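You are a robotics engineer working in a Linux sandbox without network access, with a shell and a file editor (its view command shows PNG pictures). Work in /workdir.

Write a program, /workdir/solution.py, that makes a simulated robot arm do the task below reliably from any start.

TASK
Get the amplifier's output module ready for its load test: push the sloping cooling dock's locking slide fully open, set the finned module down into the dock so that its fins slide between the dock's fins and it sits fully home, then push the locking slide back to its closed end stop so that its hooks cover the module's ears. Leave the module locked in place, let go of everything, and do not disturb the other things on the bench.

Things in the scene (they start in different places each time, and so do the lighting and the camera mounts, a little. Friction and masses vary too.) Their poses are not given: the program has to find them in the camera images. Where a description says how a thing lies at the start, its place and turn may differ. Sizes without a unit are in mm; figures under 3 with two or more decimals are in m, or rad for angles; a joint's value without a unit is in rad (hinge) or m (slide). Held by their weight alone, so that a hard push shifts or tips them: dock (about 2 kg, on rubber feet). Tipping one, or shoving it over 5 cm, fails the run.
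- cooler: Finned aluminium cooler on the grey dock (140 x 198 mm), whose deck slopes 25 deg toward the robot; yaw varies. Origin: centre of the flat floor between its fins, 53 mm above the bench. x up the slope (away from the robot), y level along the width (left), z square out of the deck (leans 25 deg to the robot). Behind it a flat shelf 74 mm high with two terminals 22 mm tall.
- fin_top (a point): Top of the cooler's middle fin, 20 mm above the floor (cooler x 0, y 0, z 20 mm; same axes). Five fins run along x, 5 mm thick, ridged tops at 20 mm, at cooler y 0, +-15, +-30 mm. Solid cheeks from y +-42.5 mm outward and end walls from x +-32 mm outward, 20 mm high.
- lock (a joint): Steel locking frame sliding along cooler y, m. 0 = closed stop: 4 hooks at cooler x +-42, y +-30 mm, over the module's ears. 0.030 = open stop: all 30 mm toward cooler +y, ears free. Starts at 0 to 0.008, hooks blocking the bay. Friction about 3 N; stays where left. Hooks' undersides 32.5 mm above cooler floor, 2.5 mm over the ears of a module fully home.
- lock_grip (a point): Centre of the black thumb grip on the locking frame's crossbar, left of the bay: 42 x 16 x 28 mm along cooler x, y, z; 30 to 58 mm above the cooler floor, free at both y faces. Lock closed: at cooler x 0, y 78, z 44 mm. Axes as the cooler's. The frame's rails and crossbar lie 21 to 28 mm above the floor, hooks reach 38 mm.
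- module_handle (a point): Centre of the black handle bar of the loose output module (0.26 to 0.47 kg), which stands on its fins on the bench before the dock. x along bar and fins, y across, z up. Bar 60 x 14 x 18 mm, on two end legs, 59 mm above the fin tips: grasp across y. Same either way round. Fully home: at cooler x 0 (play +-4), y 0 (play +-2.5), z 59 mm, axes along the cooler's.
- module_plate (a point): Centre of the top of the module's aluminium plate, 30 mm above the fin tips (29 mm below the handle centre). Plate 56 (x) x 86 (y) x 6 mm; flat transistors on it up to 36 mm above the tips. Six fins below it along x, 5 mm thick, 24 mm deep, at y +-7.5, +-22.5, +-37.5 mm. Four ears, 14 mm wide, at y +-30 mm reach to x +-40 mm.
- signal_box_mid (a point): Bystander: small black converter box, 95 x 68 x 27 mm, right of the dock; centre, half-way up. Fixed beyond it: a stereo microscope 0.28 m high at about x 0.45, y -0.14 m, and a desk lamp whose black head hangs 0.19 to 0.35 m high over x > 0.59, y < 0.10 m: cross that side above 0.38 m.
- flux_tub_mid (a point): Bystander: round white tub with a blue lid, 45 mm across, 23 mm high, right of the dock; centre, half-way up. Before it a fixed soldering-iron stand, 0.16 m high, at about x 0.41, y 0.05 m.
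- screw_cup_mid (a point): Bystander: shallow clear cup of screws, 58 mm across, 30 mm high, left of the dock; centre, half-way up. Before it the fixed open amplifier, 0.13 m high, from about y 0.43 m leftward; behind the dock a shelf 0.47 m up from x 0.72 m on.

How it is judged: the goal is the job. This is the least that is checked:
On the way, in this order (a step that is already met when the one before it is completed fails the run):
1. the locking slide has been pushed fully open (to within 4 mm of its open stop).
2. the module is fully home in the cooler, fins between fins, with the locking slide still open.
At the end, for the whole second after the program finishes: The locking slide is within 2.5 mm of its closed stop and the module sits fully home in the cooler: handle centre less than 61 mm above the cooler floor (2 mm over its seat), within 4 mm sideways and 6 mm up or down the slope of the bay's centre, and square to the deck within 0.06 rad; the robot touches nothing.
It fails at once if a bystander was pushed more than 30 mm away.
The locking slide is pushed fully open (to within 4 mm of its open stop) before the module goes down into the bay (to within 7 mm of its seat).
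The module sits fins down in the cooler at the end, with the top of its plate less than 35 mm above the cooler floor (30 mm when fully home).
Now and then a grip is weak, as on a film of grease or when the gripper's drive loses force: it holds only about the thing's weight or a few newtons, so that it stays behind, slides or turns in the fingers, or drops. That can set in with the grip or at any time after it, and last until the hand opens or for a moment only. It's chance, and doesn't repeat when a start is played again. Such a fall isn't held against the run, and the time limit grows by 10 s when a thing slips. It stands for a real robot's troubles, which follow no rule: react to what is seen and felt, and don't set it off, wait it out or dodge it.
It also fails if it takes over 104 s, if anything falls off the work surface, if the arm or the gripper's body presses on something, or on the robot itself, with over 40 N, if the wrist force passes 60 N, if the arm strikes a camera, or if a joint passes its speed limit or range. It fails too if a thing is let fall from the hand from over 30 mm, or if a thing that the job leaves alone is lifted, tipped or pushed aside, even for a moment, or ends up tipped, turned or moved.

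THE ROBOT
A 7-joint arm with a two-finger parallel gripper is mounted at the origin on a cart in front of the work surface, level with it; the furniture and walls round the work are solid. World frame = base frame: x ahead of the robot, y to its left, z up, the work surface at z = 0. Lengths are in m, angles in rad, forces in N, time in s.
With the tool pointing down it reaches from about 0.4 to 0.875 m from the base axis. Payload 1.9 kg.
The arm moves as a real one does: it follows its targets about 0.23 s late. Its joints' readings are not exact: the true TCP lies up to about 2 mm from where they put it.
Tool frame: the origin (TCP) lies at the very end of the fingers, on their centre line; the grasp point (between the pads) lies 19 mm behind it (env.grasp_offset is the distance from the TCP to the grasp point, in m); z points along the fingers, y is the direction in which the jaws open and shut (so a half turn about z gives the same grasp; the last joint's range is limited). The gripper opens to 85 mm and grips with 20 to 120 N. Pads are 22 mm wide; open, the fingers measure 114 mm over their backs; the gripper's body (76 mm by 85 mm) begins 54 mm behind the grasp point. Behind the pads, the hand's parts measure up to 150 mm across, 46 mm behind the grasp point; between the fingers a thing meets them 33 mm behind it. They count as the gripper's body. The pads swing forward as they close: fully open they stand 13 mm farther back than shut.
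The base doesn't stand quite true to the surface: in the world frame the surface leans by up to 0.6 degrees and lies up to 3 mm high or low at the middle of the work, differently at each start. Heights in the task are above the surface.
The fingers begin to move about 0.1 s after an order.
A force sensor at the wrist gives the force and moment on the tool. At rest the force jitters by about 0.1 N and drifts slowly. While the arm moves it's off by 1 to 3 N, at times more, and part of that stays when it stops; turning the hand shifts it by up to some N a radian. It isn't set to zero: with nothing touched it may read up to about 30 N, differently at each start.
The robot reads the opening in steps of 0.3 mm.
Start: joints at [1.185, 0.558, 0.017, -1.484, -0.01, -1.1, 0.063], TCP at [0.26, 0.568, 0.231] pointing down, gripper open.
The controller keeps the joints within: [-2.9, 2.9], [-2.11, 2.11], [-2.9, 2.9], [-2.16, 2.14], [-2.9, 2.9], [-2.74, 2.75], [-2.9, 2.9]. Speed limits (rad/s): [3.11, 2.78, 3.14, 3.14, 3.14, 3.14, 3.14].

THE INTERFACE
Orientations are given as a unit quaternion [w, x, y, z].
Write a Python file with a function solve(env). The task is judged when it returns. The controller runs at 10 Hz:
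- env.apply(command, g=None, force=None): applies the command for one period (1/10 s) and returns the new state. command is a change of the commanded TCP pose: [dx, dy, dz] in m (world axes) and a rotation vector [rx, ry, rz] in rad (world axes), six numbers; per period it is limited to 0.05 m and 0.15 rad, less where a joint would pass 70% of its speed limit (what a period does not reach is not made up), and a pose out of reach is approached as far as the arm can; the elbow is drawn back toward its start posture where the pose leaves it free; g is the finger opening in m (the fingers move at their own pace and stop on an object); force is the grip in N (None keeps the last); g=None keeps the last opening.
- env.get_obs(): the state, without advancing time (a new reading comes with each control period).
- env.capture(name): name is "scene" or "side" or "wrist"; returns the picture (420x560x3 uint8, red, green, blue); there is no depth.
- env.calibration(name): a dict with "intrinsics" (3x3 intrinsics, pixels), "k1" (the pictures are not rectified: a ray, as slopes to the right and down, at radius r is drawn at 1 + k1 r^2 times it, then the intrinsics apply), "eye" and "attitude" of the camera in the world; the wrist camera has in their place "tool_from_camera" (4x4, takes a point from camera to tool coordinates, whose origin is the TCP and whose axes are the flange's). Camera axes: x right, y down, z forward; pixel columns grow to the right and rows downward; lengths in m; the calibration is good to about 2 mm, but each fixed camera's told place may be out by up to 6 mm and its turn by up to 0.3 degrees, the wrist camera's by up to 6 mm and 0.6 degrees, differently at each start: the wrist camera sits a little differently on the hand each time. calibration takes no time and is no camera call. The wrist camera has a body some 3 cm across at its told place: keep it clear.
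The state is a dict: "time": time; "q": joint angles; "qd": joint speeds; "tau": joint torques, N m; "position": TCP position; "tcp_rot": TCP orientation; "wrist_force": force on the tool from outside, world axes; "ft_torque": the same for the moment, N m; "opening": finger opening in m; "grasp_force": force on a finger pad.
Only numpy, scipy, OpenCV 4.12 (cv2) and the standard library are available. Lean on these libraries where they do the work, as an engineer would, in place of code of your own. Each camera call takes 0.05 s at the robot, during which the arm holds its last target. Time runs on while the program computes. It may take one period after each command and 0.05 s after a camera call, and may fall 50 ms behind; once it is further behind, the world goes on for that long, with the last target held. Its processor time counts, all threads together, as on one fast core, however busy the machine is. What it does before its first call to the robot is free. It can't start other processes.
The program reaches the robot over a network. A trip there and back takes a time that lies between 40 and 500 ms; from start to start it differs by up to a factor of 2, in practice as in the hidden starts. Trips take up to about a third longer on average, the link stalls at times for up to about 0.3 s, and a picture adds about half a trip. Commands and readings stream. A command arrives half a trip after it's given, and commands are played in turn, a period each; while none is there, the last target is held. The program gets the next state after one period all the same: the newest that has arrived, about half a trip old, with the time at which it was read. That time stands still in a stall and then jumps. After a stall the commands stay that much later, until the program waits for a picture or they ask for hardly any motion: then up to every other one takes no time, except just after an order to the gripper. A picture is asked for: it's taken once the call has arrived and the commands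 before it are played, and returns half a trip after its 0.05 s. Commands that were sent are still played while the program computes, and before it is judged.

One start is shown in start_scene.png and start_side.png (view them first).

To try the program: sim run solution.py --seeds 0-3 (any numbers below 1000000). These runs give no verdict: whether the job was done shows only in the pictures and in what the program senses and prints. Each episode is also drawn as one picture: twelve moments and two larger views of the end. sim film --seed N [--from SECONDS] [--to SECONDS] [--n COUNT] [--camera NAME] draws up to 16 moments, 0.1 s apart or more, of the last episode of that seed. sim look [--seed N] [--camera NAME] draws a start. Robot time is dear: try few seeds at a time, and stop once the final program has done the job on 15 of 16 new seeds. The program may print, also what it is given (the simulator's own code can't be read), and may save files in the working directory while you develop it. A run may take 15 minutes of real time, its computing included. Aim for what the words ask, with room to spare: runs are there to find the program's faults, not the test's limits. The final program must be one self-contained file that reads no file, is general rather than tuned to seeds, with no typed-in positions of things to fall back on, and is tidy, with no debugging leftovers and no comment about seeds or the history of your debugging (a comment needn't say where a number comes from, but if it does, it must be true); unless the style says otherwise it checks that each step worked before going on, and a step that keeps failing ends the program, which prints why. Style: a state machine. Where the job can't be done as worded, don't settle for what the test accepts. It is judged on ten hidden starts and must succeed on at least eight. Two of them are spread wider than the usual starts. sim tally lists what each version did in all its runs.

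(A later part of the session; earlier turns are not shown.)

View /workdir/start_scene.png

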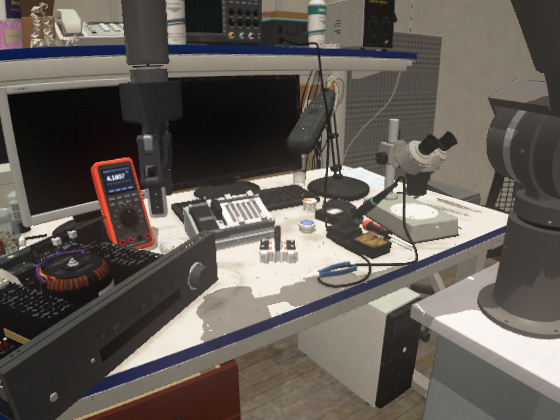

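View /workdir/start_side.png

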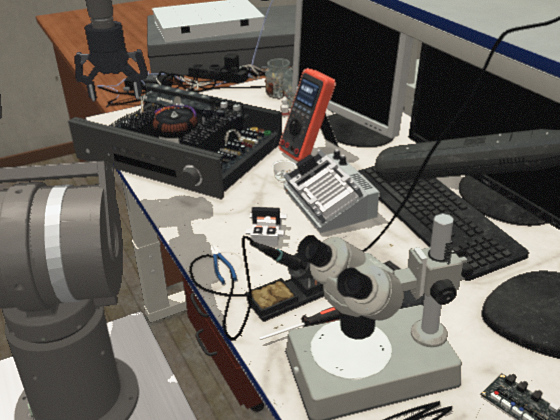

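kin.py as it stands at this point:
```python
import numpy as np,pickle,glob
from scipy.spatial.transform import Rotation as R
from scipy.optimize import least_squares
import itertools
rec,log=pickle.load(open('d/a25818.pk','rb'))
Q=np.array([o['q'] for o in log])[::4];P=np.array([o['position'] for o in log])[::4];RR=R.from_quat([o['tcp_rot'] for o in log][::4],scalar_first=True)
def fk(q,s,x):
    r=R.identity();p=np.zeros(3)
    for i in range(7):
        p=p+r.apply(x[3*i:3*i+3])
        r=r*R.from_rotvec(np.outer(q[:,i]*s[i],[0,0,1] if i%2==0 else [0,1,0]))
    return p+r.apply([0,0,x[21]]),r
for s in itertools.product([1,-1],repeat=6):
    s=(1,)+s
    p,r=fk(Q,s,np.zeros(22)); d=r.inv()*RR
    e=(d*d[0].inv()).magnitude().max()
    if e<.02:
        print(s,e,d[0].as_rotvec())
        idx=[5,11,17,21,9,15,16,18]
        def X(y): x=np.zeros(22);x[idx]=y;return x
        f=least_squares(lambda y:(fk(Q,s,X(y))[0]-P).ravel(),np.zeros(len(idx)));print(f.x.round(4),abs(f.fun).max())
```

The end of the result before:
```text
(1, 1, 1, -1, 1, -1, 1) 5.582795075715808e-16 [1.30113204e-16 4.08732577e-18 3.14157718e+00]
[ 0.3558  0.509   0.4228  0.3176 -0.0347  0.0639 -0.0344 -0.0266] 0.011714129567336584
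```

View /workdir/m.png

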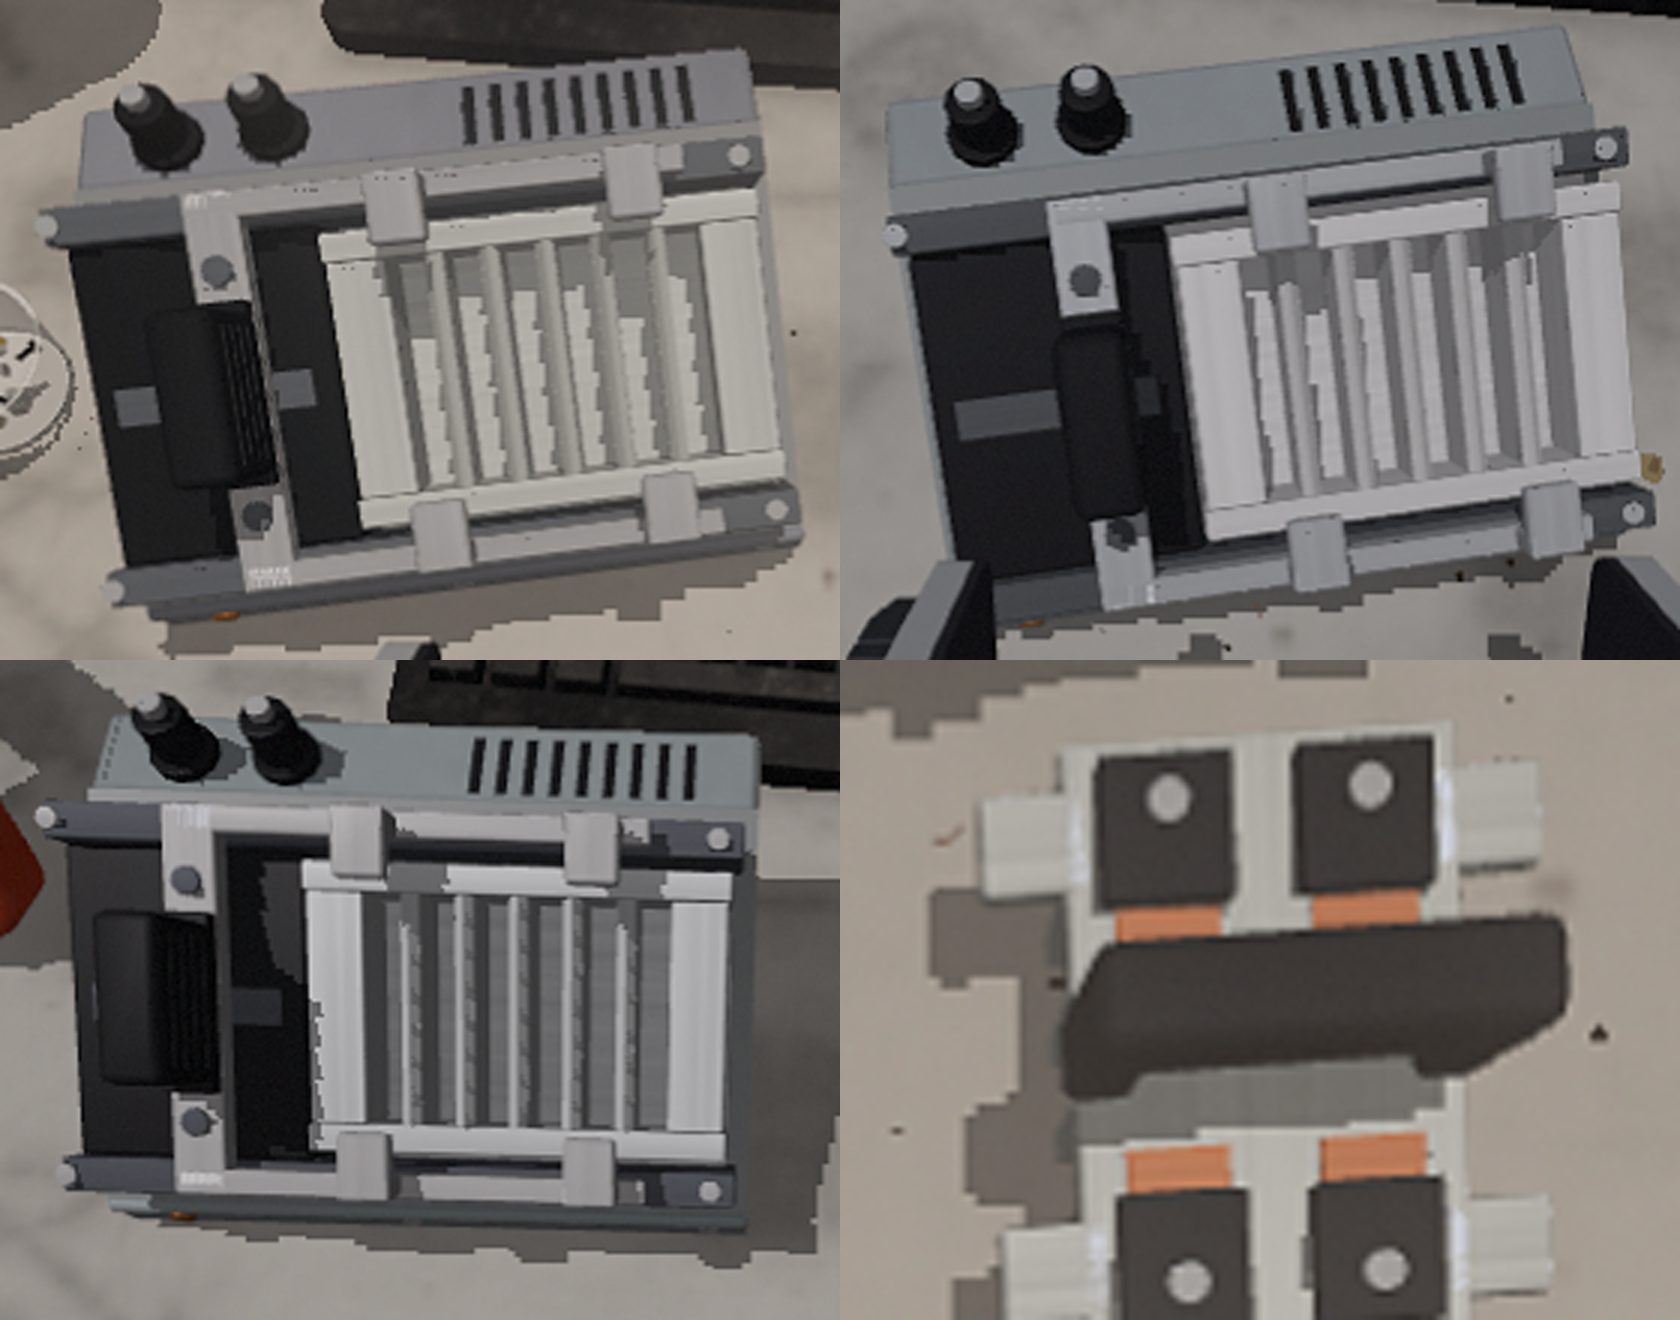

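```bash
cd /workdir; cat > kin.py <<'E'
import numpy as np,pickle,glob
from scipy.spatial.transform import Rotation as R
from scipy.optimize import least_squares
np.set_printoptions(precision=4,suppress=True,linewidth=150)
rec,log=pickle.load(open('d/a25818.pk','rb'))
Q=np.array([o['q'] for o in log])[::2];P=np.array([o['position'] for o in log])[::2]
s=(1,1,1,-1,1,-1,1)
def fk(q,x):
    r=R.identity();p=np.zeros(3)
    for i in range(7):
        p=p+r.apply(x[3*i:3*i+3])
        r=r*R.from_rotvec(np.outer(q[:,i]*s[i],[0,0,1] if i%2==0 else [0,1,0]))
    return p+r.apply([0,0,x[21]]),r
idx=[3,4,5,6,9,10,11,12,15,16,17,18,21]
def X(y): x=np.zeros(22);x[idx]=y;return x
f=least_squares(lambda y:(fk(Q,X(y))[0]-P).ravel(),np.zeros(len(idx)));print(X(f.x)[:21].reshape(7,3),f.x[-1],abs(f.fun).max())
for o in log[15:45]: print(round(o['time'],3),o['position'],o['wrist_force'])
E
python3 kin.py
```

```text
[[ 0.      0.      0.    ]
 [ 0.      0.09    0.3014]
 [-0.      0.      0.    ]
 [ 0.     -0.0698  0.5098]
 [-0.      0.      0.    ]
 [-0.     -0.054   0.3957]
 [ 0.      0.      0.    ]] 0.32242 4.440892098500626e-16
2.15 [0.2712 0.4993 0.271 ] [ 4.3793  5.1165 -9.4812]
2.242 [0.2709 0.4995 0.271 ] [ 4.2721  5.0003 -9.1773]
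2.333 [0.27   0.5    0.2709] [ 4.2902  5.3366 -9.1692]
2.442 [0.2695 0.5003 0.2707] [ 4.1853  5.22   -9.3263]
2.55 [0.2694 0.4989 0.2705] [ 4.4001  5.1168 -9.1428]
2.65 [0.2702 0.4963 0.2698] [ 4.7136  5.065  -9.0068]
2.75 [0.2739 0.4915 0.2692] [ 4.2374  5.8316 -9.5021]
2.842 [0.2817 0.4822 0.2688] [ 4.4498  4.8613 -8.8758]
2.95 [0.2925 0.4684 0.2681] [ 5.2035  4.9273 -8.3127]
3.042 [0.3025 0.455  0.2672] [ 5.0351  4.7902 -7.9696]
3.15 [0.3155 0.4371 0.2658] [ 5.6328  4.4614 -8.8814]
3.242 [0.3272 0.4207 0.2645] [ 6.0465  3.7487 -8.2183]
3.35 [0.3418 0.4003 0.2629] [ 5.7623  2.748  -8.2321]
3.45 [0.3556 0.3808 0.2613] [ 6.0379  3.3534 -7.4804]
3.55 [0.3694 0.3612 0.2597] [ 6.8989  2.3708 -8.8478]
3.65 [0.3828 0.3421 0.2581] [ 6.4023  2.5812 -8.4557]
3.742 [0.3945 0.3254 0.2567] [ 6.8394  1.9079 -8.0207]
3.842 [0.4062 0.3085 0.2553] [ 7.6018  1.9433 -7.5178]
3.933 [0.4159 0.2948 0.2544] [ 6.8723  1.8965 -8.2582]
4.033 [0.4249 0.2823 0.2541] [ 7.1462  1.4116 -7.2161]
4.142 [0.4322 0.2719 0.254 ] [ 7.6507  0.2684 -7.6681]
4.242 [0.4365 0.2658 0.2532] [ 7.8612  0.4481 -7.1168]
4.35 [0.4387 0.2625 0.252 ] [ 7.3943  0.7704 -7.9899]
4.45 [0.4398 0.2606 0.2515] [ 7.6242  1.0987 -7.782 ]
4.542 [0.4406 0.2591 0.2514] [ 7.611   1.0894 -7.3916]
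4.65 [0.4413 0.2575 0.2512] [ 7.5599  0.6543 -7.3549]
4.742 [0.441  0.2581 0.2506] [ 7.437   0.7532 -7.3345]
4.842 [0.4405 0.2592 0.2499] [ 7.4377  0.9528 -7.3885]
4.95 [0.4403 0.2596 0.2493] [ 7.5647  0.9988 -7.6384]
6.025 [0.4402 0.2603 0.2509] [ 7.4835  0.8143 -7.3771]
```

```bash
cd /workdir; cat > g.py <<'E'
import numpy as np,pickle,cv2
from scipy.spatial.transform import Rotation as R
from scipy.optimize import least_squares
np.set_printoptions(precision=4,suppress=True,linewidth=170)
def H(r,p): T=np.eye(4);T[:3,:3]=r.as_matrix();T[:3,3]=p;return T
def cam(rec):
    n,im,o,c=rec; return H(R.from_quat(o['tcp_rot'],scalar_first=True),o['position'])@c['tool_from_camera']
def proj(rec,T,P):
    M=np.linalg.inv(cam(rec))@T;c=rec[3];X=np.asarray(P)*1e-3@M[:3,:3].T+M[:3,3];s=X[...,:2]/X[...,2:]
    s=s*(1+c['k1']*(s**2).sum(-1,keepdims=True));K=c['intrinsics'];return s*K[0,0]+K[:2,2]
def dock(x): return H(R.from_euler('z',x[2])*R.from_euler('y',-25,degrees=True),[x[0],x[1],.053])
def flat(x): return H(R.from_euler('z',x[2]),[x[0],x[1],0])
def ortho(rec,T,z,xr,yr,s,step=10):
    xs=np.arange(xr[1],xr[0],-1/s);ys=np.arange(yr[1],yr[0],-1/s);Y,X=np.meshgrid(ys,xs)
    uv=proj(rec,T,np.dstack([X,Y,X*0+z])).astype('f4');im=cv2.remap(rec[1][...,::-1],uv,None,cv2.INTER_CUBIC)
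    im=(255*(im/255.)**.7).astype('u1')
    for x in range(xr[0]//step*step,xr[1],step):
        for y in range(yr[0]//step*step,yr[1],step): cv2.circle(im,(int((yr[1]-y)*s),int((xr[1]-x)*s)),1,(0,0,255),-1)
        cv2.putText(im,str(x),(0,int((xr[1]-x)*s)+4),0,.4,(0,255,255))
    for y in range(yr[0]//step*step,yr[1],step): cv2.putText(im,str(y),(int((yr[1]-y)*s)-8,12),0,.4,(0,255,255))
    return im
if __name__=='__main__':
    rec,log=pickle.load(open('d/a25818.pk','rb'))
    uv=(np.array([(1238,262),(1560,222),(1585,455),(1262,505)])-[840,0]+.5)/3-.5+[160,80]
    P=[(32,42.5,20),(32,-42.5,20),(-32,-42.5,20),(-32,42.5,20)]
    f=least_squares(lambda x:(proj(rec[6],dock(x),P)-uv).ravel(),[.55,.2,0]);print(f.x,f.fun)
    cv2.imwrite('m.png',np.vstack([ortho(rec[6],dock(f.x),20,(-70,100),(-90,150),5),ortho(rec[6],flat(f.x),74,(20,110),(-90,150),5)]))
    rec,log=pickle.load(open('d/a26363.pk','rb'))
    uv=np.array([(298,132),(316,196)]);
    f=least_squares(lambda x:(proj(rec[7],flat(x),[(-14,30,36),(14,30,36),(14,-30,36),(-14,-30,36)])-[(320,190),(353,172),(314,108),(282,127)]).ravel(),[.4,.27,2]);print(f.x,f.fun)
    cv2.imwrite('m2.png',np.hstack([ortho(rec[7],flat(f.x),z,(-50,50),(-50,50),7) for z in (36,30)]))
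E
python3 g.py
```

View /workdir/m.png

View /workdir/m2.png

```text
[0.5698 0.1664 0.1412] [ 0.2639  0.3859 -0.5196 -0.2916 -1.94    1.1297  2.183  -0.9497]
[0.4196 0.2803 2.1316] [ 28.9508 -19.4065 -31.5017  15.6905 -28.8633  20.7027  30.9096 -16.1326]
```

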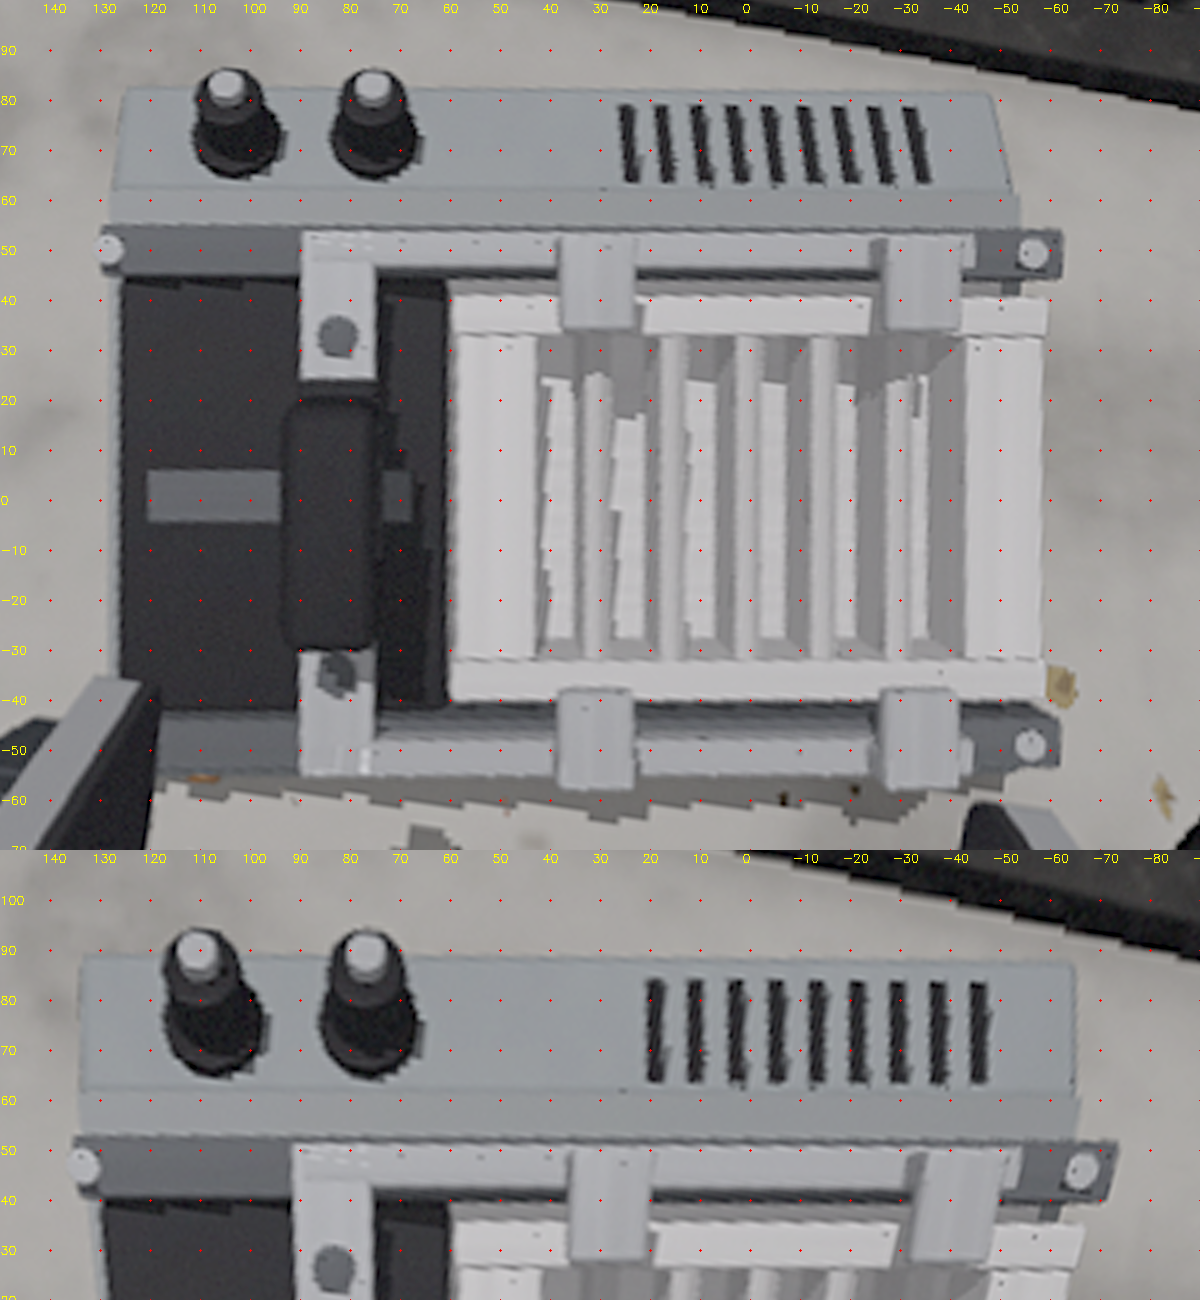

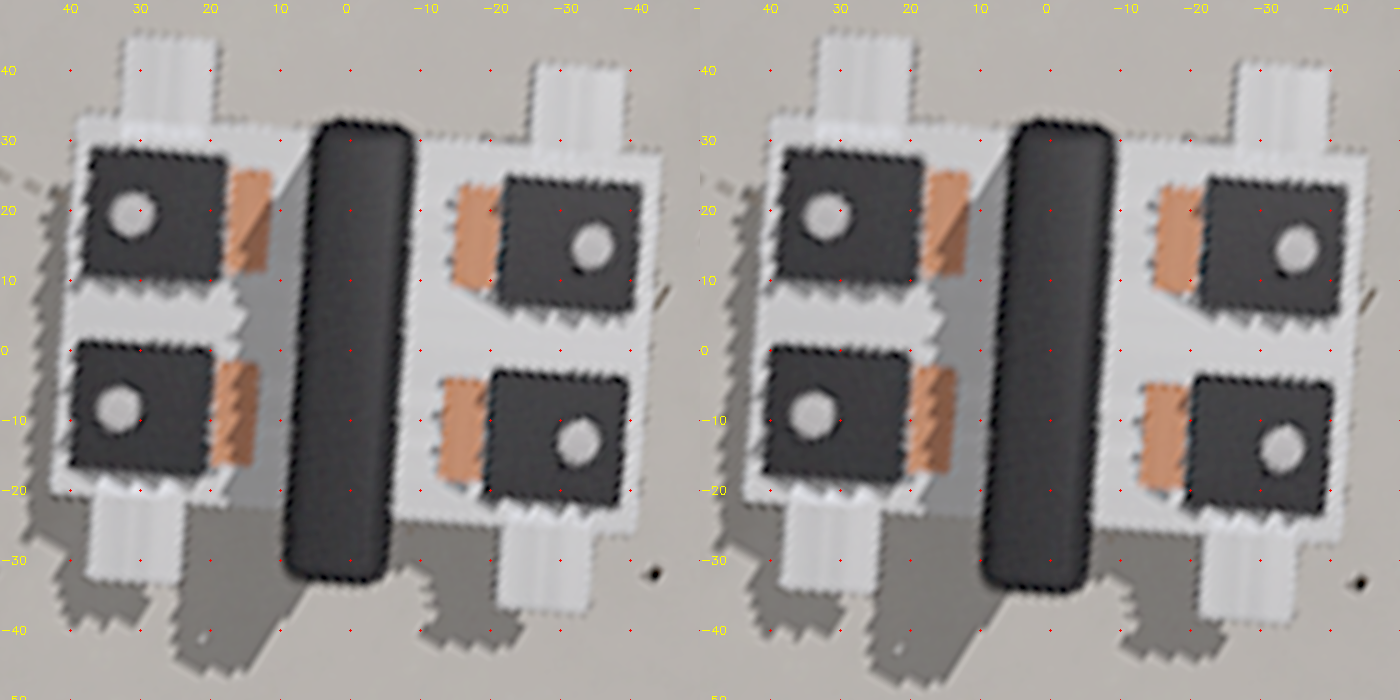

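```bash
cd /workdir; cat > part1.py <<'E'
"""Open the cooling dock's locking slide, seat the finned module, and lock it in.

The wrist camera finds the dock and the module by template search and measures
them by fitting edge models.  One Kalman filter holds their poses, the slide's
position and the camera's mount.  A state machine does the job and checks each
step in a picture before it goes on.
"""
import cv2
import numpy as np
from scipy.linalg import block_diag
from scipy.spatial.transform import Rotation

MM = 1e-3
SLOPE = np.radians(25)
FLOOR_HEIGHT = 53 * MM      # cooler floor above the bench
LOCK_TRAVEL = 30 * MM


# ---------------------------------------------------------------- geometry

def pose(position=(0, 0, 0), rotvec=(0, 0, 0)):
    T = np.eye(4)
    T[:3, :3] = Rotation.from_rotvec(rotvec).as_matrix()
    T[:3, 3] = position
    return T


def shift(x=0.0, y=0.0, z=0.0):
    return pose((x, y, z))


def upright(x, y, z, yaw=0.0, slope=0.0):
    """Frame with the given yaw whose x axis climbs at the given slope."""
    return pose((x, y, z), (0, 0, yaw)) @ pose(rotvec=(0, -slope, 0))


def transform(T, points):
    return points @ T[:3, :3].T + T[:3, 3]


def rotvec_of(T):
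    return Rotation.from_matrix(T[:3, :3]).as_rotvec()


def relative(A, B):
    """B as seen from A."""
    return np.linalg.inv(A) @ B


def unit(v):
    return v / np.linalg.norm(v, axis=-1, keepdims=True)


FINGERS_DOWN = pose(rotvec=(np.pi, 0, 0))   # between a z-up frame and the tool's
HALF_TURN = pose(rotvec=(0, 0, np.pi))


# ---------------------------------------------------------------- shapes
# Shapes are written in mm.  An edge sample is a row of a point (m), the edge's
# direction and the direction of its brighter side.  A box is two corners (m).
# The module's frame has its origin in the middle of the fin tips.

def line(a, b, bright, step=2.5):
    a, b = np.array(a, float), np.array(b, float)
    n = max(2, int(np.linalg.norm(b - a) / step))
    points = a + np.outer((np.arange(n) + 0.5) / n, b - a)
    return np.c_[points * MM, np.tile(np.r_[unit(b - a), bright], (n, 1))]


def bright_disc(centre, radius, n=10):
    a = np.arange(n) * 2 * np.pi / n
    out = np.c_[np.cos(a), np.sin(a), np.zeros(n)]
    return np.c_[(centre + radius * out) * MM, np.cross((0, 0, 1), out), -out]


def box(xs, ys, zs):
    return np.sort([xs, ys, zs]).T * MM


def dark_outline(corners, eye, radius=0.0):
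    """Silhouette, seen from eye, of a dark box with rounded edges."""
    core = corners / MM + [[radius], [-radius]]
    eye = eye / MM
    faces_eye = np.array([eye < core[0], eye > core[1]])
    edges = [np.zeros((0, 9))]
    for k in range(3):
        i, j = (k + 1) % 3, (k + 2) % 3
        for si, sj in ((0, 0), (0, 1), (1, 0), (1, 1)):
            if faces_eye[si, i] == faces_eye[sj, j] or core[1, k] - core[0, k] < 8:
                continue
            ends = core + [[1], [-1]]
            ends[:, i], ends[:, j] = core[si, i], core[sj, j]
            out = unit(np.cross(ends[1] - ends[0], eye - ends[0]))
            out *= np.sign(out @ (ends[0] - core.mean(axis=0)))
            edges.append(line(*(ends + radius * out), out))
    return np.vstack(edges)


def patch(xs, ys, z, shade, step=6.0):
    """Template rows (x, y, z, shade) that cover a rectangle."""
    x, y = np.meshgrid(*(np.linspace(a, b, int(abs(b - a) / step) + 1) for a, b in (xs, ys)))
    return np.c_[np.c_[x.ravel(), y.ravel(), np.full(x.size, z)] * MM, np.full(x.size, shade)]


def moved(T, edges):
    R = T[:3, :3].T
    return np.c_[transform(T, edges[:, :3]), edges[:, 3:6] @ R, edges[:, 6:] @ R]


SIDES = (-1, 1)
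COOLER_FROM_LEVEL = np.linalg.inv(upright(0, 0, FLOOR_HEIGHT, slope=SLOPE))

#DOCK
SHELF_EDGES = moved(COOLER_FROM_LEVEL, np.vstack(
    [line((65, y + s * 1.6, 74), (81, y + s * 1.6, 74), (0, s, 0), step=4)
     for y in 19 - 8 * np.arange(9) for s in SIDES]
    + [bright_disc((74, y, 96), 3.2) for y in (75, 105)]))
DOCK_EDGES = np.vstack(
    [SHELF_EDGES, line((-38, 58, 20), (38, 58, 20), (0, -1, 0))]
    + [line((s * 40, -56, 20), (s * 40, 56, 20), (-s, 0, 0), step=4) for s in SIDES]
    + [bright_disc((s * 49, y, 21), 3.0) for s in SIDES for y in (-56, 127)])
LOCK_EDGES = np.vstack([line((s * 24, 78 + t * 7, 28), (s * 41, 78 + t * 7, 28), (0, -t, 0), step=1.5)
                        for s in SIDES for t in SIDES])
#END
LOCK_BOXES = np.array(
    [box((-22, 22), (69, 87), (28, 58)), box((-52, 52), (71, 85), (21, 27))]
    + [box((s * 45, s * 52), (-42, 85), (21, 27)) for s in SIDES]
    + [box((s * 33, s * 53), (y - 9, y + 9), (28, 38)) for s in SIDES for y in (-30, 30)])
DOCK_TEMPLATE = np.vstack(
    [patch((-36, 36), (62, 66), 12, 0, 4), patch((-36, 36), (100, 122), 12, 0, 7),
     patch((-36, 36), (46, 54), 20, 1), patch((-36, 36), (-54, -46), 20, 1),
     patch((-30, 30), (-30, 30), 20, 0.8, 15)]
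    + [patch((s * 36, s * 36), (-12, 18), 20, 1) for s in SIDES]
    + [patch((s * 49, s * 49), (98, 120), 20, 0.3) for s in SIDES]
    + [np.c_[transform(COOLER_FROM_LEVEL, p[:, :3]), p[:, 3]] for p in (
        patch((68, 80), (30, 58), 74, 0.7), patch((68, 80), (-42, 14), 74, 0.4, 8),
        patch((71, 77), (72, 78), 82, 0), patch((71, 77), (102, 108), 82, 0))])

#MODULE
HANDLE = box((-30, 30), (-7, 7), (50, 68))
TRANSISTORS = [box((s * 5, s * 23), (t * 20, t * 40), (30, 35)) for s in SIDES for t in SIDES]
SCREW_EDGES = np.vstack([bright_disc((s * 14, t * 33, 36), 3.2) for s in SIDES for t in SIDES])
#END
MODULE_BOXES = np.array([box((-31, 31), (-8, 8), (49, 69)), box((-28, 28), (-43, 43), (0, 29))]
                        + [box((s * 20, s * 31), (-8, 8), (30, 50)) for s in SIDES]
                        + [box((s * 28, s * 40), (y - 7, y + 7), (24, 29))
                           for s in SIDES for y in (-30, 30)])
MODULE_TEMPLATE = np.vstack(
    [patch((-26, 26), (-3, 3), 66, 0, 5.5)]
    + [patch((0, 0), (t * 18, t * 41), 30, 1, 4) for t in SIDES]
    + [p for s in SIDES for t in SIDES for p in (
        patch((s * 8, s * 20), (t * 23, t * 27), 35, 0, 4),
        patch((s * 7.5, s * 20.5), (t * 36, t * 36), 35, 0, 13),
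        patch((s * 27, s * 37), (t * 26, t * 34), 30, 1, 5),
        patch((s * 26, s * 26), (t * 16, t * 41), 30, 1, 12))])


def module_edges(eye):
    return np.vstack([SCREW_EDGES, dark_outline(HANDLE, eye, radius=3)]
                     + [dark_outline(t, eye) for t in TRANSISTORS])


def hand_boxes(opening):
    gap = opening / 2 / MM
    back = 13 * (gap / 42.5) ** 2
    return np.array([box((-32, 32), (-80, 80), (-130, -85))] + [b for s in SIDES for b in (
        box((-14, 14), (s * (gap - 3), s * (gap + 18)), (-55, 2 - back)),
        box((-22, 22), (s * (gap - 15), s * (gap + 42)), (-90, -38 - back)))])


def hidden(points, eye, boxes):
    """Which of the points have a box between them and the eye."""
    ray = (eye - points)[:, None, None, :] + 1e-12
    t = (boxes[None] - points[:, None, None, :]) / ray
    enter, leave = t.min(axis=2).max(axis=2), t.max(axis=2).min(axis=2)
    return ((enter < leave) & (enter > 0) & (enter < 1)).any(axis=1)


# ---------------------------------------------------------------- vision

class Picture:
    """A wrist picture with the state of the hand when it was taken."""

    def __init__(self, image, calibration, tool, opening):
        self.grey = cv2.GaussianBlur(image.astype(np.float32).mean(axis=2), (0, 0), 0.6)
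        self.K, self.k1 = np.asarray(calibration["intrinsics"]), calibration["k1"]
        self.tool, self.opening = tool, opening

    def project(self, points):
        """Pixels of points given in the camera's frame."""
        s = points[..., :2] / np.maximum(points[..., 2:], 0.01)
        s = s * (1 + self.k1 * np.minimum((s * s).sum(axis=-1, keepdims=True), 2))
        return s * np.diag(self.K)[:2] + self.K[:2, 2]

    def contains(self, pixels, margin=5):
        size = np.array(self.grey.shape[::-1])
        return ((pixels > margin) & (pixels < size - margin)).all(axis=-1)

    def sample(self, pixels, image=None):
        return cv2.remap(self.grey if image is None else image, pixels.astype(np.float32), None,
                         cv2.INTER_LINEAR, borderMode=cv2.BORDER_REPLICATE)

    def find_edges(self, pixels, normals, reach):
        """Offsets along the normals to dark-to-bright steps, and which were found."""
        s = np.arange(-reach - 1.5, reach + 1.6, 0.5)
        profile = self.sample(pixels[:, None] + s[:, None] * normals[:, None])
        rise = profile[:, 2:] - profile[:, :-2]
        contrast = (profile[:, 6:] - profile[:, :-6]) / (profile[:, 6:] + 10)
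        before, here, after = rise[:, 1:-3], rise[:, 2:-2], rise[:, 3:-1]
        peak = (here >= before) & (here > after) & (here > 3) & (contrast > 0.2)
        merit = peak * contrast / (1 + (s[3:-3] / reach) ** 2)
        best = np.arange(len(pixels)), merit.argmax(axis=1)
        bend = np.minimum((before - 2 * here + after)[best], -1e-6)
        found = peak[best]
        return found * (s[3:-3][best[1]] + 0.25 * (before - after)[best] / bend), found

    def search(self, camera, template, plane, half_size, attitudes, count, cell=3 * MM):
        """Poses, best first, at which the template correlates with the picture.

        The template's origin runs over a square of the plane frame's xy plane,
        in each of the attitudes (poses in that frame).
        """
        pad = int(np.linalg.norm(template[:, :3], axis=1).max() / cell) + 2
        n = 2 * int(half_size / cell) + 1
        axis = (np.arange(n + 2 * pad) - pad - n // 2) * cell
        grid = np.stack(np.meshgrid(axis, axis, [0.0], indexing="ij"), axis=-1)[:, :, 0]
        to_camera = relative(camera, plane)
        soft = np.sqrt(cv2.GaussianBlur(self.grey, (0, 0), 1.2))
        shade = unit(template[:, 3] - template[:, 3].mean())
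        layers, peaks = {}, []
        for attitude in attitudes:
            cells = np.rint(transform(attitude, template[:, :3]) / cell).astype(int)
            product, total, squares = np.zeros((3, n, n), np.float32)
            for (i, j, k), weight in zip(cells + (pad, pad, 0), shade.astype(np.float32)):
                if k not in layers:
                    pixels = self.project(transform(to_camera, grid + (0, 0, k * cell)))
                    layer = np.where(self.contains(pixels, 0), self.sample(pixels, soft), soft.mean())
                    layers[k] = layer, layer * layer
                value, square = (a[i:i + n, j:j + n] for a in layers[k])
                product += weight * value
                total += value
                squares += square
            score = product / np.sqrt(squares - total ** 2 / len(shade) + 0.5 * len(shade))
            i, j = np.unravel_index(score.argmax(), score.shape)
            peaks.append((score[i, j], plane @ pose(grid[i + pad, j + pad]) @ attitude))
        return [T for _, T in sorted(peaks, key=lambda p: -p[0])[:count]]


def spread(metres, radians):
    """Covariance of a pose from its standard deviations along its own axes."""
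    return np.diag(np.r_[np.broadcast_to(metres, 3), np.broadcast_to(radians, 3)] ** 2)


class Belief:
    """Camera mount, dock, slide and module, with the covariance of their errors.

    The module's pose is in the tool's frame while it is held, else in the world.
    """

    SLOTS = {"mount": slice(0, 6), "dock": slice(6, 12), "module": slice(12, 18), "lock": slice(18, 19)}
    EDGE_NOISE = 0.8    # pixels

    def __init__(self, mount):
        self.mount, self.dock, self.module, self.lock = np.array(mount), None, None, 4 * MM
        self.held = False
        self.cov = block_diag(spread(3 * MM, 0.006), np.eye(12), (4 * MM) ** 2)

    def stepped(self, delta):
        new = copy.copy(self)
        for name in ("mount", "dock", "module"):
            d = delta[self.SLOTS[name]]
            if d.any() and getattr(self, name) is not None:
                setattr(new, name, getattr(self, name) @ pose(d[:3], d[3:]))
        new.lock = self.lock + delta[18]
        return new

    def reset(self, name, value, cov):
        """A belief that starts afresh on one thing."""
        new, slot = copy.copy(self), self.SLOTS[name]
        setattr(new, name, value)
        new.cov = self.cov.copy()
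        new.cov[slot, :] = new.cov[:, slot] = 0
        new.cov[slot, slot] = cov
        return new

    def loosened(self, name, cov):
        new, slot = copy.copy(self), self.SLOTS[name]
        new.cov = self.cov.copy()
        new.cov[slot, slot] += cov
        return new

    def in_camera(self, name, picture):
        if name == "module" and self.held:
            return relative(self.mount, self.module)
        T = self.dock @ shift(y=self.lock) if name == "lock" else getattr(self, name)
        return relative(picture.tool @ self.mount, T)

    def visible_edges(self, name, picture):
        T = self.in_camera(name, picture)
        eye = np.linalg.inv(T)[:3, 3]
        edges = module_edges(eye) if name == "module" else LOCK_EDGES if name == "lock" else DOCK_EDGES
        points = transform(T, edges[:, :3])
        keep = picture.contains(picture.project(points))
        blockers = [(np.linalg.inv(self.mount), hand_boxes(picture.opening))]
        if name != "module":
            blockers.append((self.in_camera("lock", picture), LOCK_BOXES))
        if self.module is not None:
            blockers.append((self.in_camera("module", picture), MODULE_BOXES))
        for frame, boxes in blockers:
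            back = np.linalg.inv(frame)
            keep &= ~hidden(transform(back, points), back[:3, 3], boxes)
        return edges[keep]

    def match(self, name, picture, reach):
        """Edge offsets in pixels, which were found, and their Jacobian."""
        edges = self.visible_edges(name, picture)
        if len(edges) == 0:
            return np.zeros(0), np.zeros(0, bool), np.zeros((0, 19))

        def pixels(belief, offset=0.0):
            return picture.project(transform(belief.in_camera(name, picture), edges[:, :3] + offset))

        at = pixels(self)
        normals = unit(pixels(self, 1e-4 * edges[:, 3:6]) - at)[:, ::-1] * (1, -1)
        normals *= np.sign((normals * (pixels(self, 1e-4 * edges[:, 6:]) - at)).sum(axis=1))[:, None]
        jacobian = np.zeros((len(edges), 19))
        for part in {"mount", name, "dock" if name == "lock" else name}:
            for k in range(19)[self.SLOTS[part]]:
                jacobian[:, k] = ((pixels(self.stepped(1e-6 * np.eye(19)[k])) - at) * normals).sum(axis=1) / 1e-6
        return (*picture.find_edges(at, normals, reach), jacobian)

    def fitted(self, name, picture, reaches=(8, 5, 3, 2, 2)):
        """Iterated Kalman update on one thing's edges.

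        Returns the new belief and the share of the expected edges that it explains.
        """
        prior = np.linalg.inv(self.cov)
        delta, new = np.zeros(19), self
        for reach in reaches:
            offsets, found, J = new.match(name, picture, reach)
            if found.sum() < 6:
                return self, 0.0
            step = np.zeros(19)
            for scale in (reach, reach / 2, reach / 3, reach / 4):
                weights = found / (1 + ((offsets - J @ step) / scale) ** 2) ** 2 / self.EDGE_NOISE ** 2
                information = prior + J.T @ (J * weights[:, None])
                step = np.linalg.solve(information, J.T @ (weights * offsets) - prior @ delta)
            delta = delta + step
            new = self.stepped(delta)
        new.cov = np.linalg.inv(information)
        explained = found & (np.abs(offsets - J @ step) < 1)
        return new, explained.sum() / max(len(offsets), 10 if name == "lock" else 60)
E
sed -i 's/^import cv2$/import copy\n\nimport cv2/' part1.py
cat > viz.py <<'E'
import numpy as np,cv2
def overlay(S,b,pic,im,names,s=3,crop=True):
    im=cv2.resize(im[...,::-1],None,fx=s,fy=s,interpolation=cv2.INTER_CUBIC);im=(255*(im/255.)**.8).astype('u1');al=[]
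    for n in names:
        e=b.visible_edges(n,pic)
        if not len(e): continue
        uv=pic.project(S.transform(b.in_camera(n,pic),e[:,:3]));off,f,_=b.match(n,pic,2)
        for p,o,ff in zip(uv,off,f): cv2.circle(im,tuple(np.rint((p+.5)*s-.5).astype(int)),1,(0,255,0) if ff and abs(o)<1 else (0,0,255),-1)
        al.append(uv)
    if crop and al:
        al=np.vstack(al);c=(al.min(0)+al.max(0))/2*s;w=int(max((al.max(0)-al.min(0))*[1,1.33])*s*1.15)
        im=cv2.getRectSubPix(im,(w,w*3//4),tuple(c))
    return cv2.resize(im,(640,480),interpolation=cv2.INTER_AREA)
def mont(ims,cols,f='m.png'):
    ims=list(ims)
    while len(ims)%cols: ims.append(ims[0]*0)
    cv2.imwrite(f,np.vstack([np.hstack(ims[i:i+cols]) for i in range(0,len(ims),cols)]))
E
cat > t1.py <<'E'
import part1 as S,pickle,glob,time,numpy as np
from viz import *
from g import H,R
ims=[]
for f in sorted(glob.glob('d/a*.pk')):
    rec,log=pickle.load(open(f,'rb'));b=S.Belief(rec[2][3]['tool_from_camera'])
    P=lambda i:S.Picture(rec[i][1],rec[i][3],H(R.from_quat(rec[i][2]['tcp_rot'],scalar_first=True),rec[i][2]['position']),rec[i][2]['opening'])
    p=P(5);t=time.time()
    c=p.search(p.tool@b.mount,S.DOCK_TEMPLATE,S.shift(.57,.22,.053),.16,[S.upright(0,0,0,y,S.SLOPE) for y in np.radians(np.arange(-40,41,4))],3)
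    print('search',time.time()-t,[(T[:2,3].round(3),round(np.degrees(np.arctan2(T[1,0],T[0,0])))) for T in c])
    b=b.reset('dock',c[0],S.spread(.005,[.02,.008,.04]))
    for i in (5,6,2):
        p=P(i);t=time.time();b,q=b.loosened('dock',S.spread(.001,.002)).fitted('dock',p);b,ql=b.fitted('lock',p);print(i,q,ql,b.lock,b.dock[:3,3],time.time()-t)
        if i!=2: ims.append(overlay(S,b,p,rec[i][1],['dock','lock']))
    p=P(7);t=time.time()
    c=p.search(p.tool@b.mount,S.MODULE_TEMPLATE,S.shift(.4,.28,0),.18,[S.upright(0,0,0,y) for y in np.radians(np.arange(0,180,6))],3)
    print('search',time.time()-t,[(T[:2,3].round(3),round(np.degrees(np.arctan2(T[1,0],T[0,0])))) for T in c])
    b,q=b.reset('module',c[0],S.spread([.005,.005,.003],[.008,.008,.06])).fitted('module',p);print(q,b.module[:3,3]);ims.append(overlay(S,b,p,rec[7][1],['module']))
mont(ims,3)
E
python3 t1.py
```

View /workdir/m.png

```text
search 0.13872981071472168 [(array([0.597, 0.259]), 8), (array([0.594, 0.259]), 4), (array([0.597, 0.259]), 12)]
5 0.8383838383838383 0.8837209302325582 0.004527336681646332 [0.597  0.2593 0.0523] 0.022521495819091797
6 0.8535353535353535 0.9523809523809523 0.004531533629763643 [0.5967 0.259  0.0532] 0.01780104637145996
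2 0.9150943396226415 0.9761904761904762 0.00448790239137734 [0.5961 0.2595 0.0526] 0.01816248893737793
search 0.07413864135742188 [(array([0.466, 0.25 ]), 96), (array([0.466, 0.25 ]), 90), (array([0.466, 0.25 ]), 42)]
0.8775510204081632 [0.4665 0.2503 0.0008]
search 0.12770295143127441 [(array([0.567, 0.169]), 8), (array([0.573, 0.169]), 12), (array([0.567, 0.169]), 4)]
5 0.8636363636363636 1.0 0.0027668533720114465 [0.5682 0.1683 0.0542] 0.018555164337158203
6 0.8786127167630058 1.0 0.002328082677127308 [0.5679 0.1687 0.0548] 0.017858028411865234
2 0.7755102040816326 1.0 0.00240173730166759 [0.5664 0.1693 0.0541] 0.01778888702392578
search 0.06178617477416992 [(array([0.34 , 0.358]), 126), (array([0.34 , 0.358]), 120), (array([0.34 , 0.355]), 132)]
0.9655172413793104 [0.3407 0.3572 0.0041]
search 0.1280229091644287 [(array([0.612, 0.283]), 0), (array([0.612, 0.283]), -4), (array([0.612, 0.283]), 4)]
5 0.898876404494382 0.5116279069767442 0.004556061917964413 [0.6121 0.2825 0.0523] 0.016950130462646484
6 0.8316326530612245 0.5116279069767442 0.0044384171861444836 [0.6129 0.2831 0.0529] 0.019809484481811523
2 0.8888888888888888 0.0 0.004445949108953684 [0.6121 0.2833 0.0532] 0.01719522476196289
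search 0.0599515438079834 [(array([0.418, 0.283]), 120), (array([0.418, 0.283]), 114), (array([0.43 , 0.274]), 144)]
0.9387755102040817 [0.4185 0.2833 0.0009]
```

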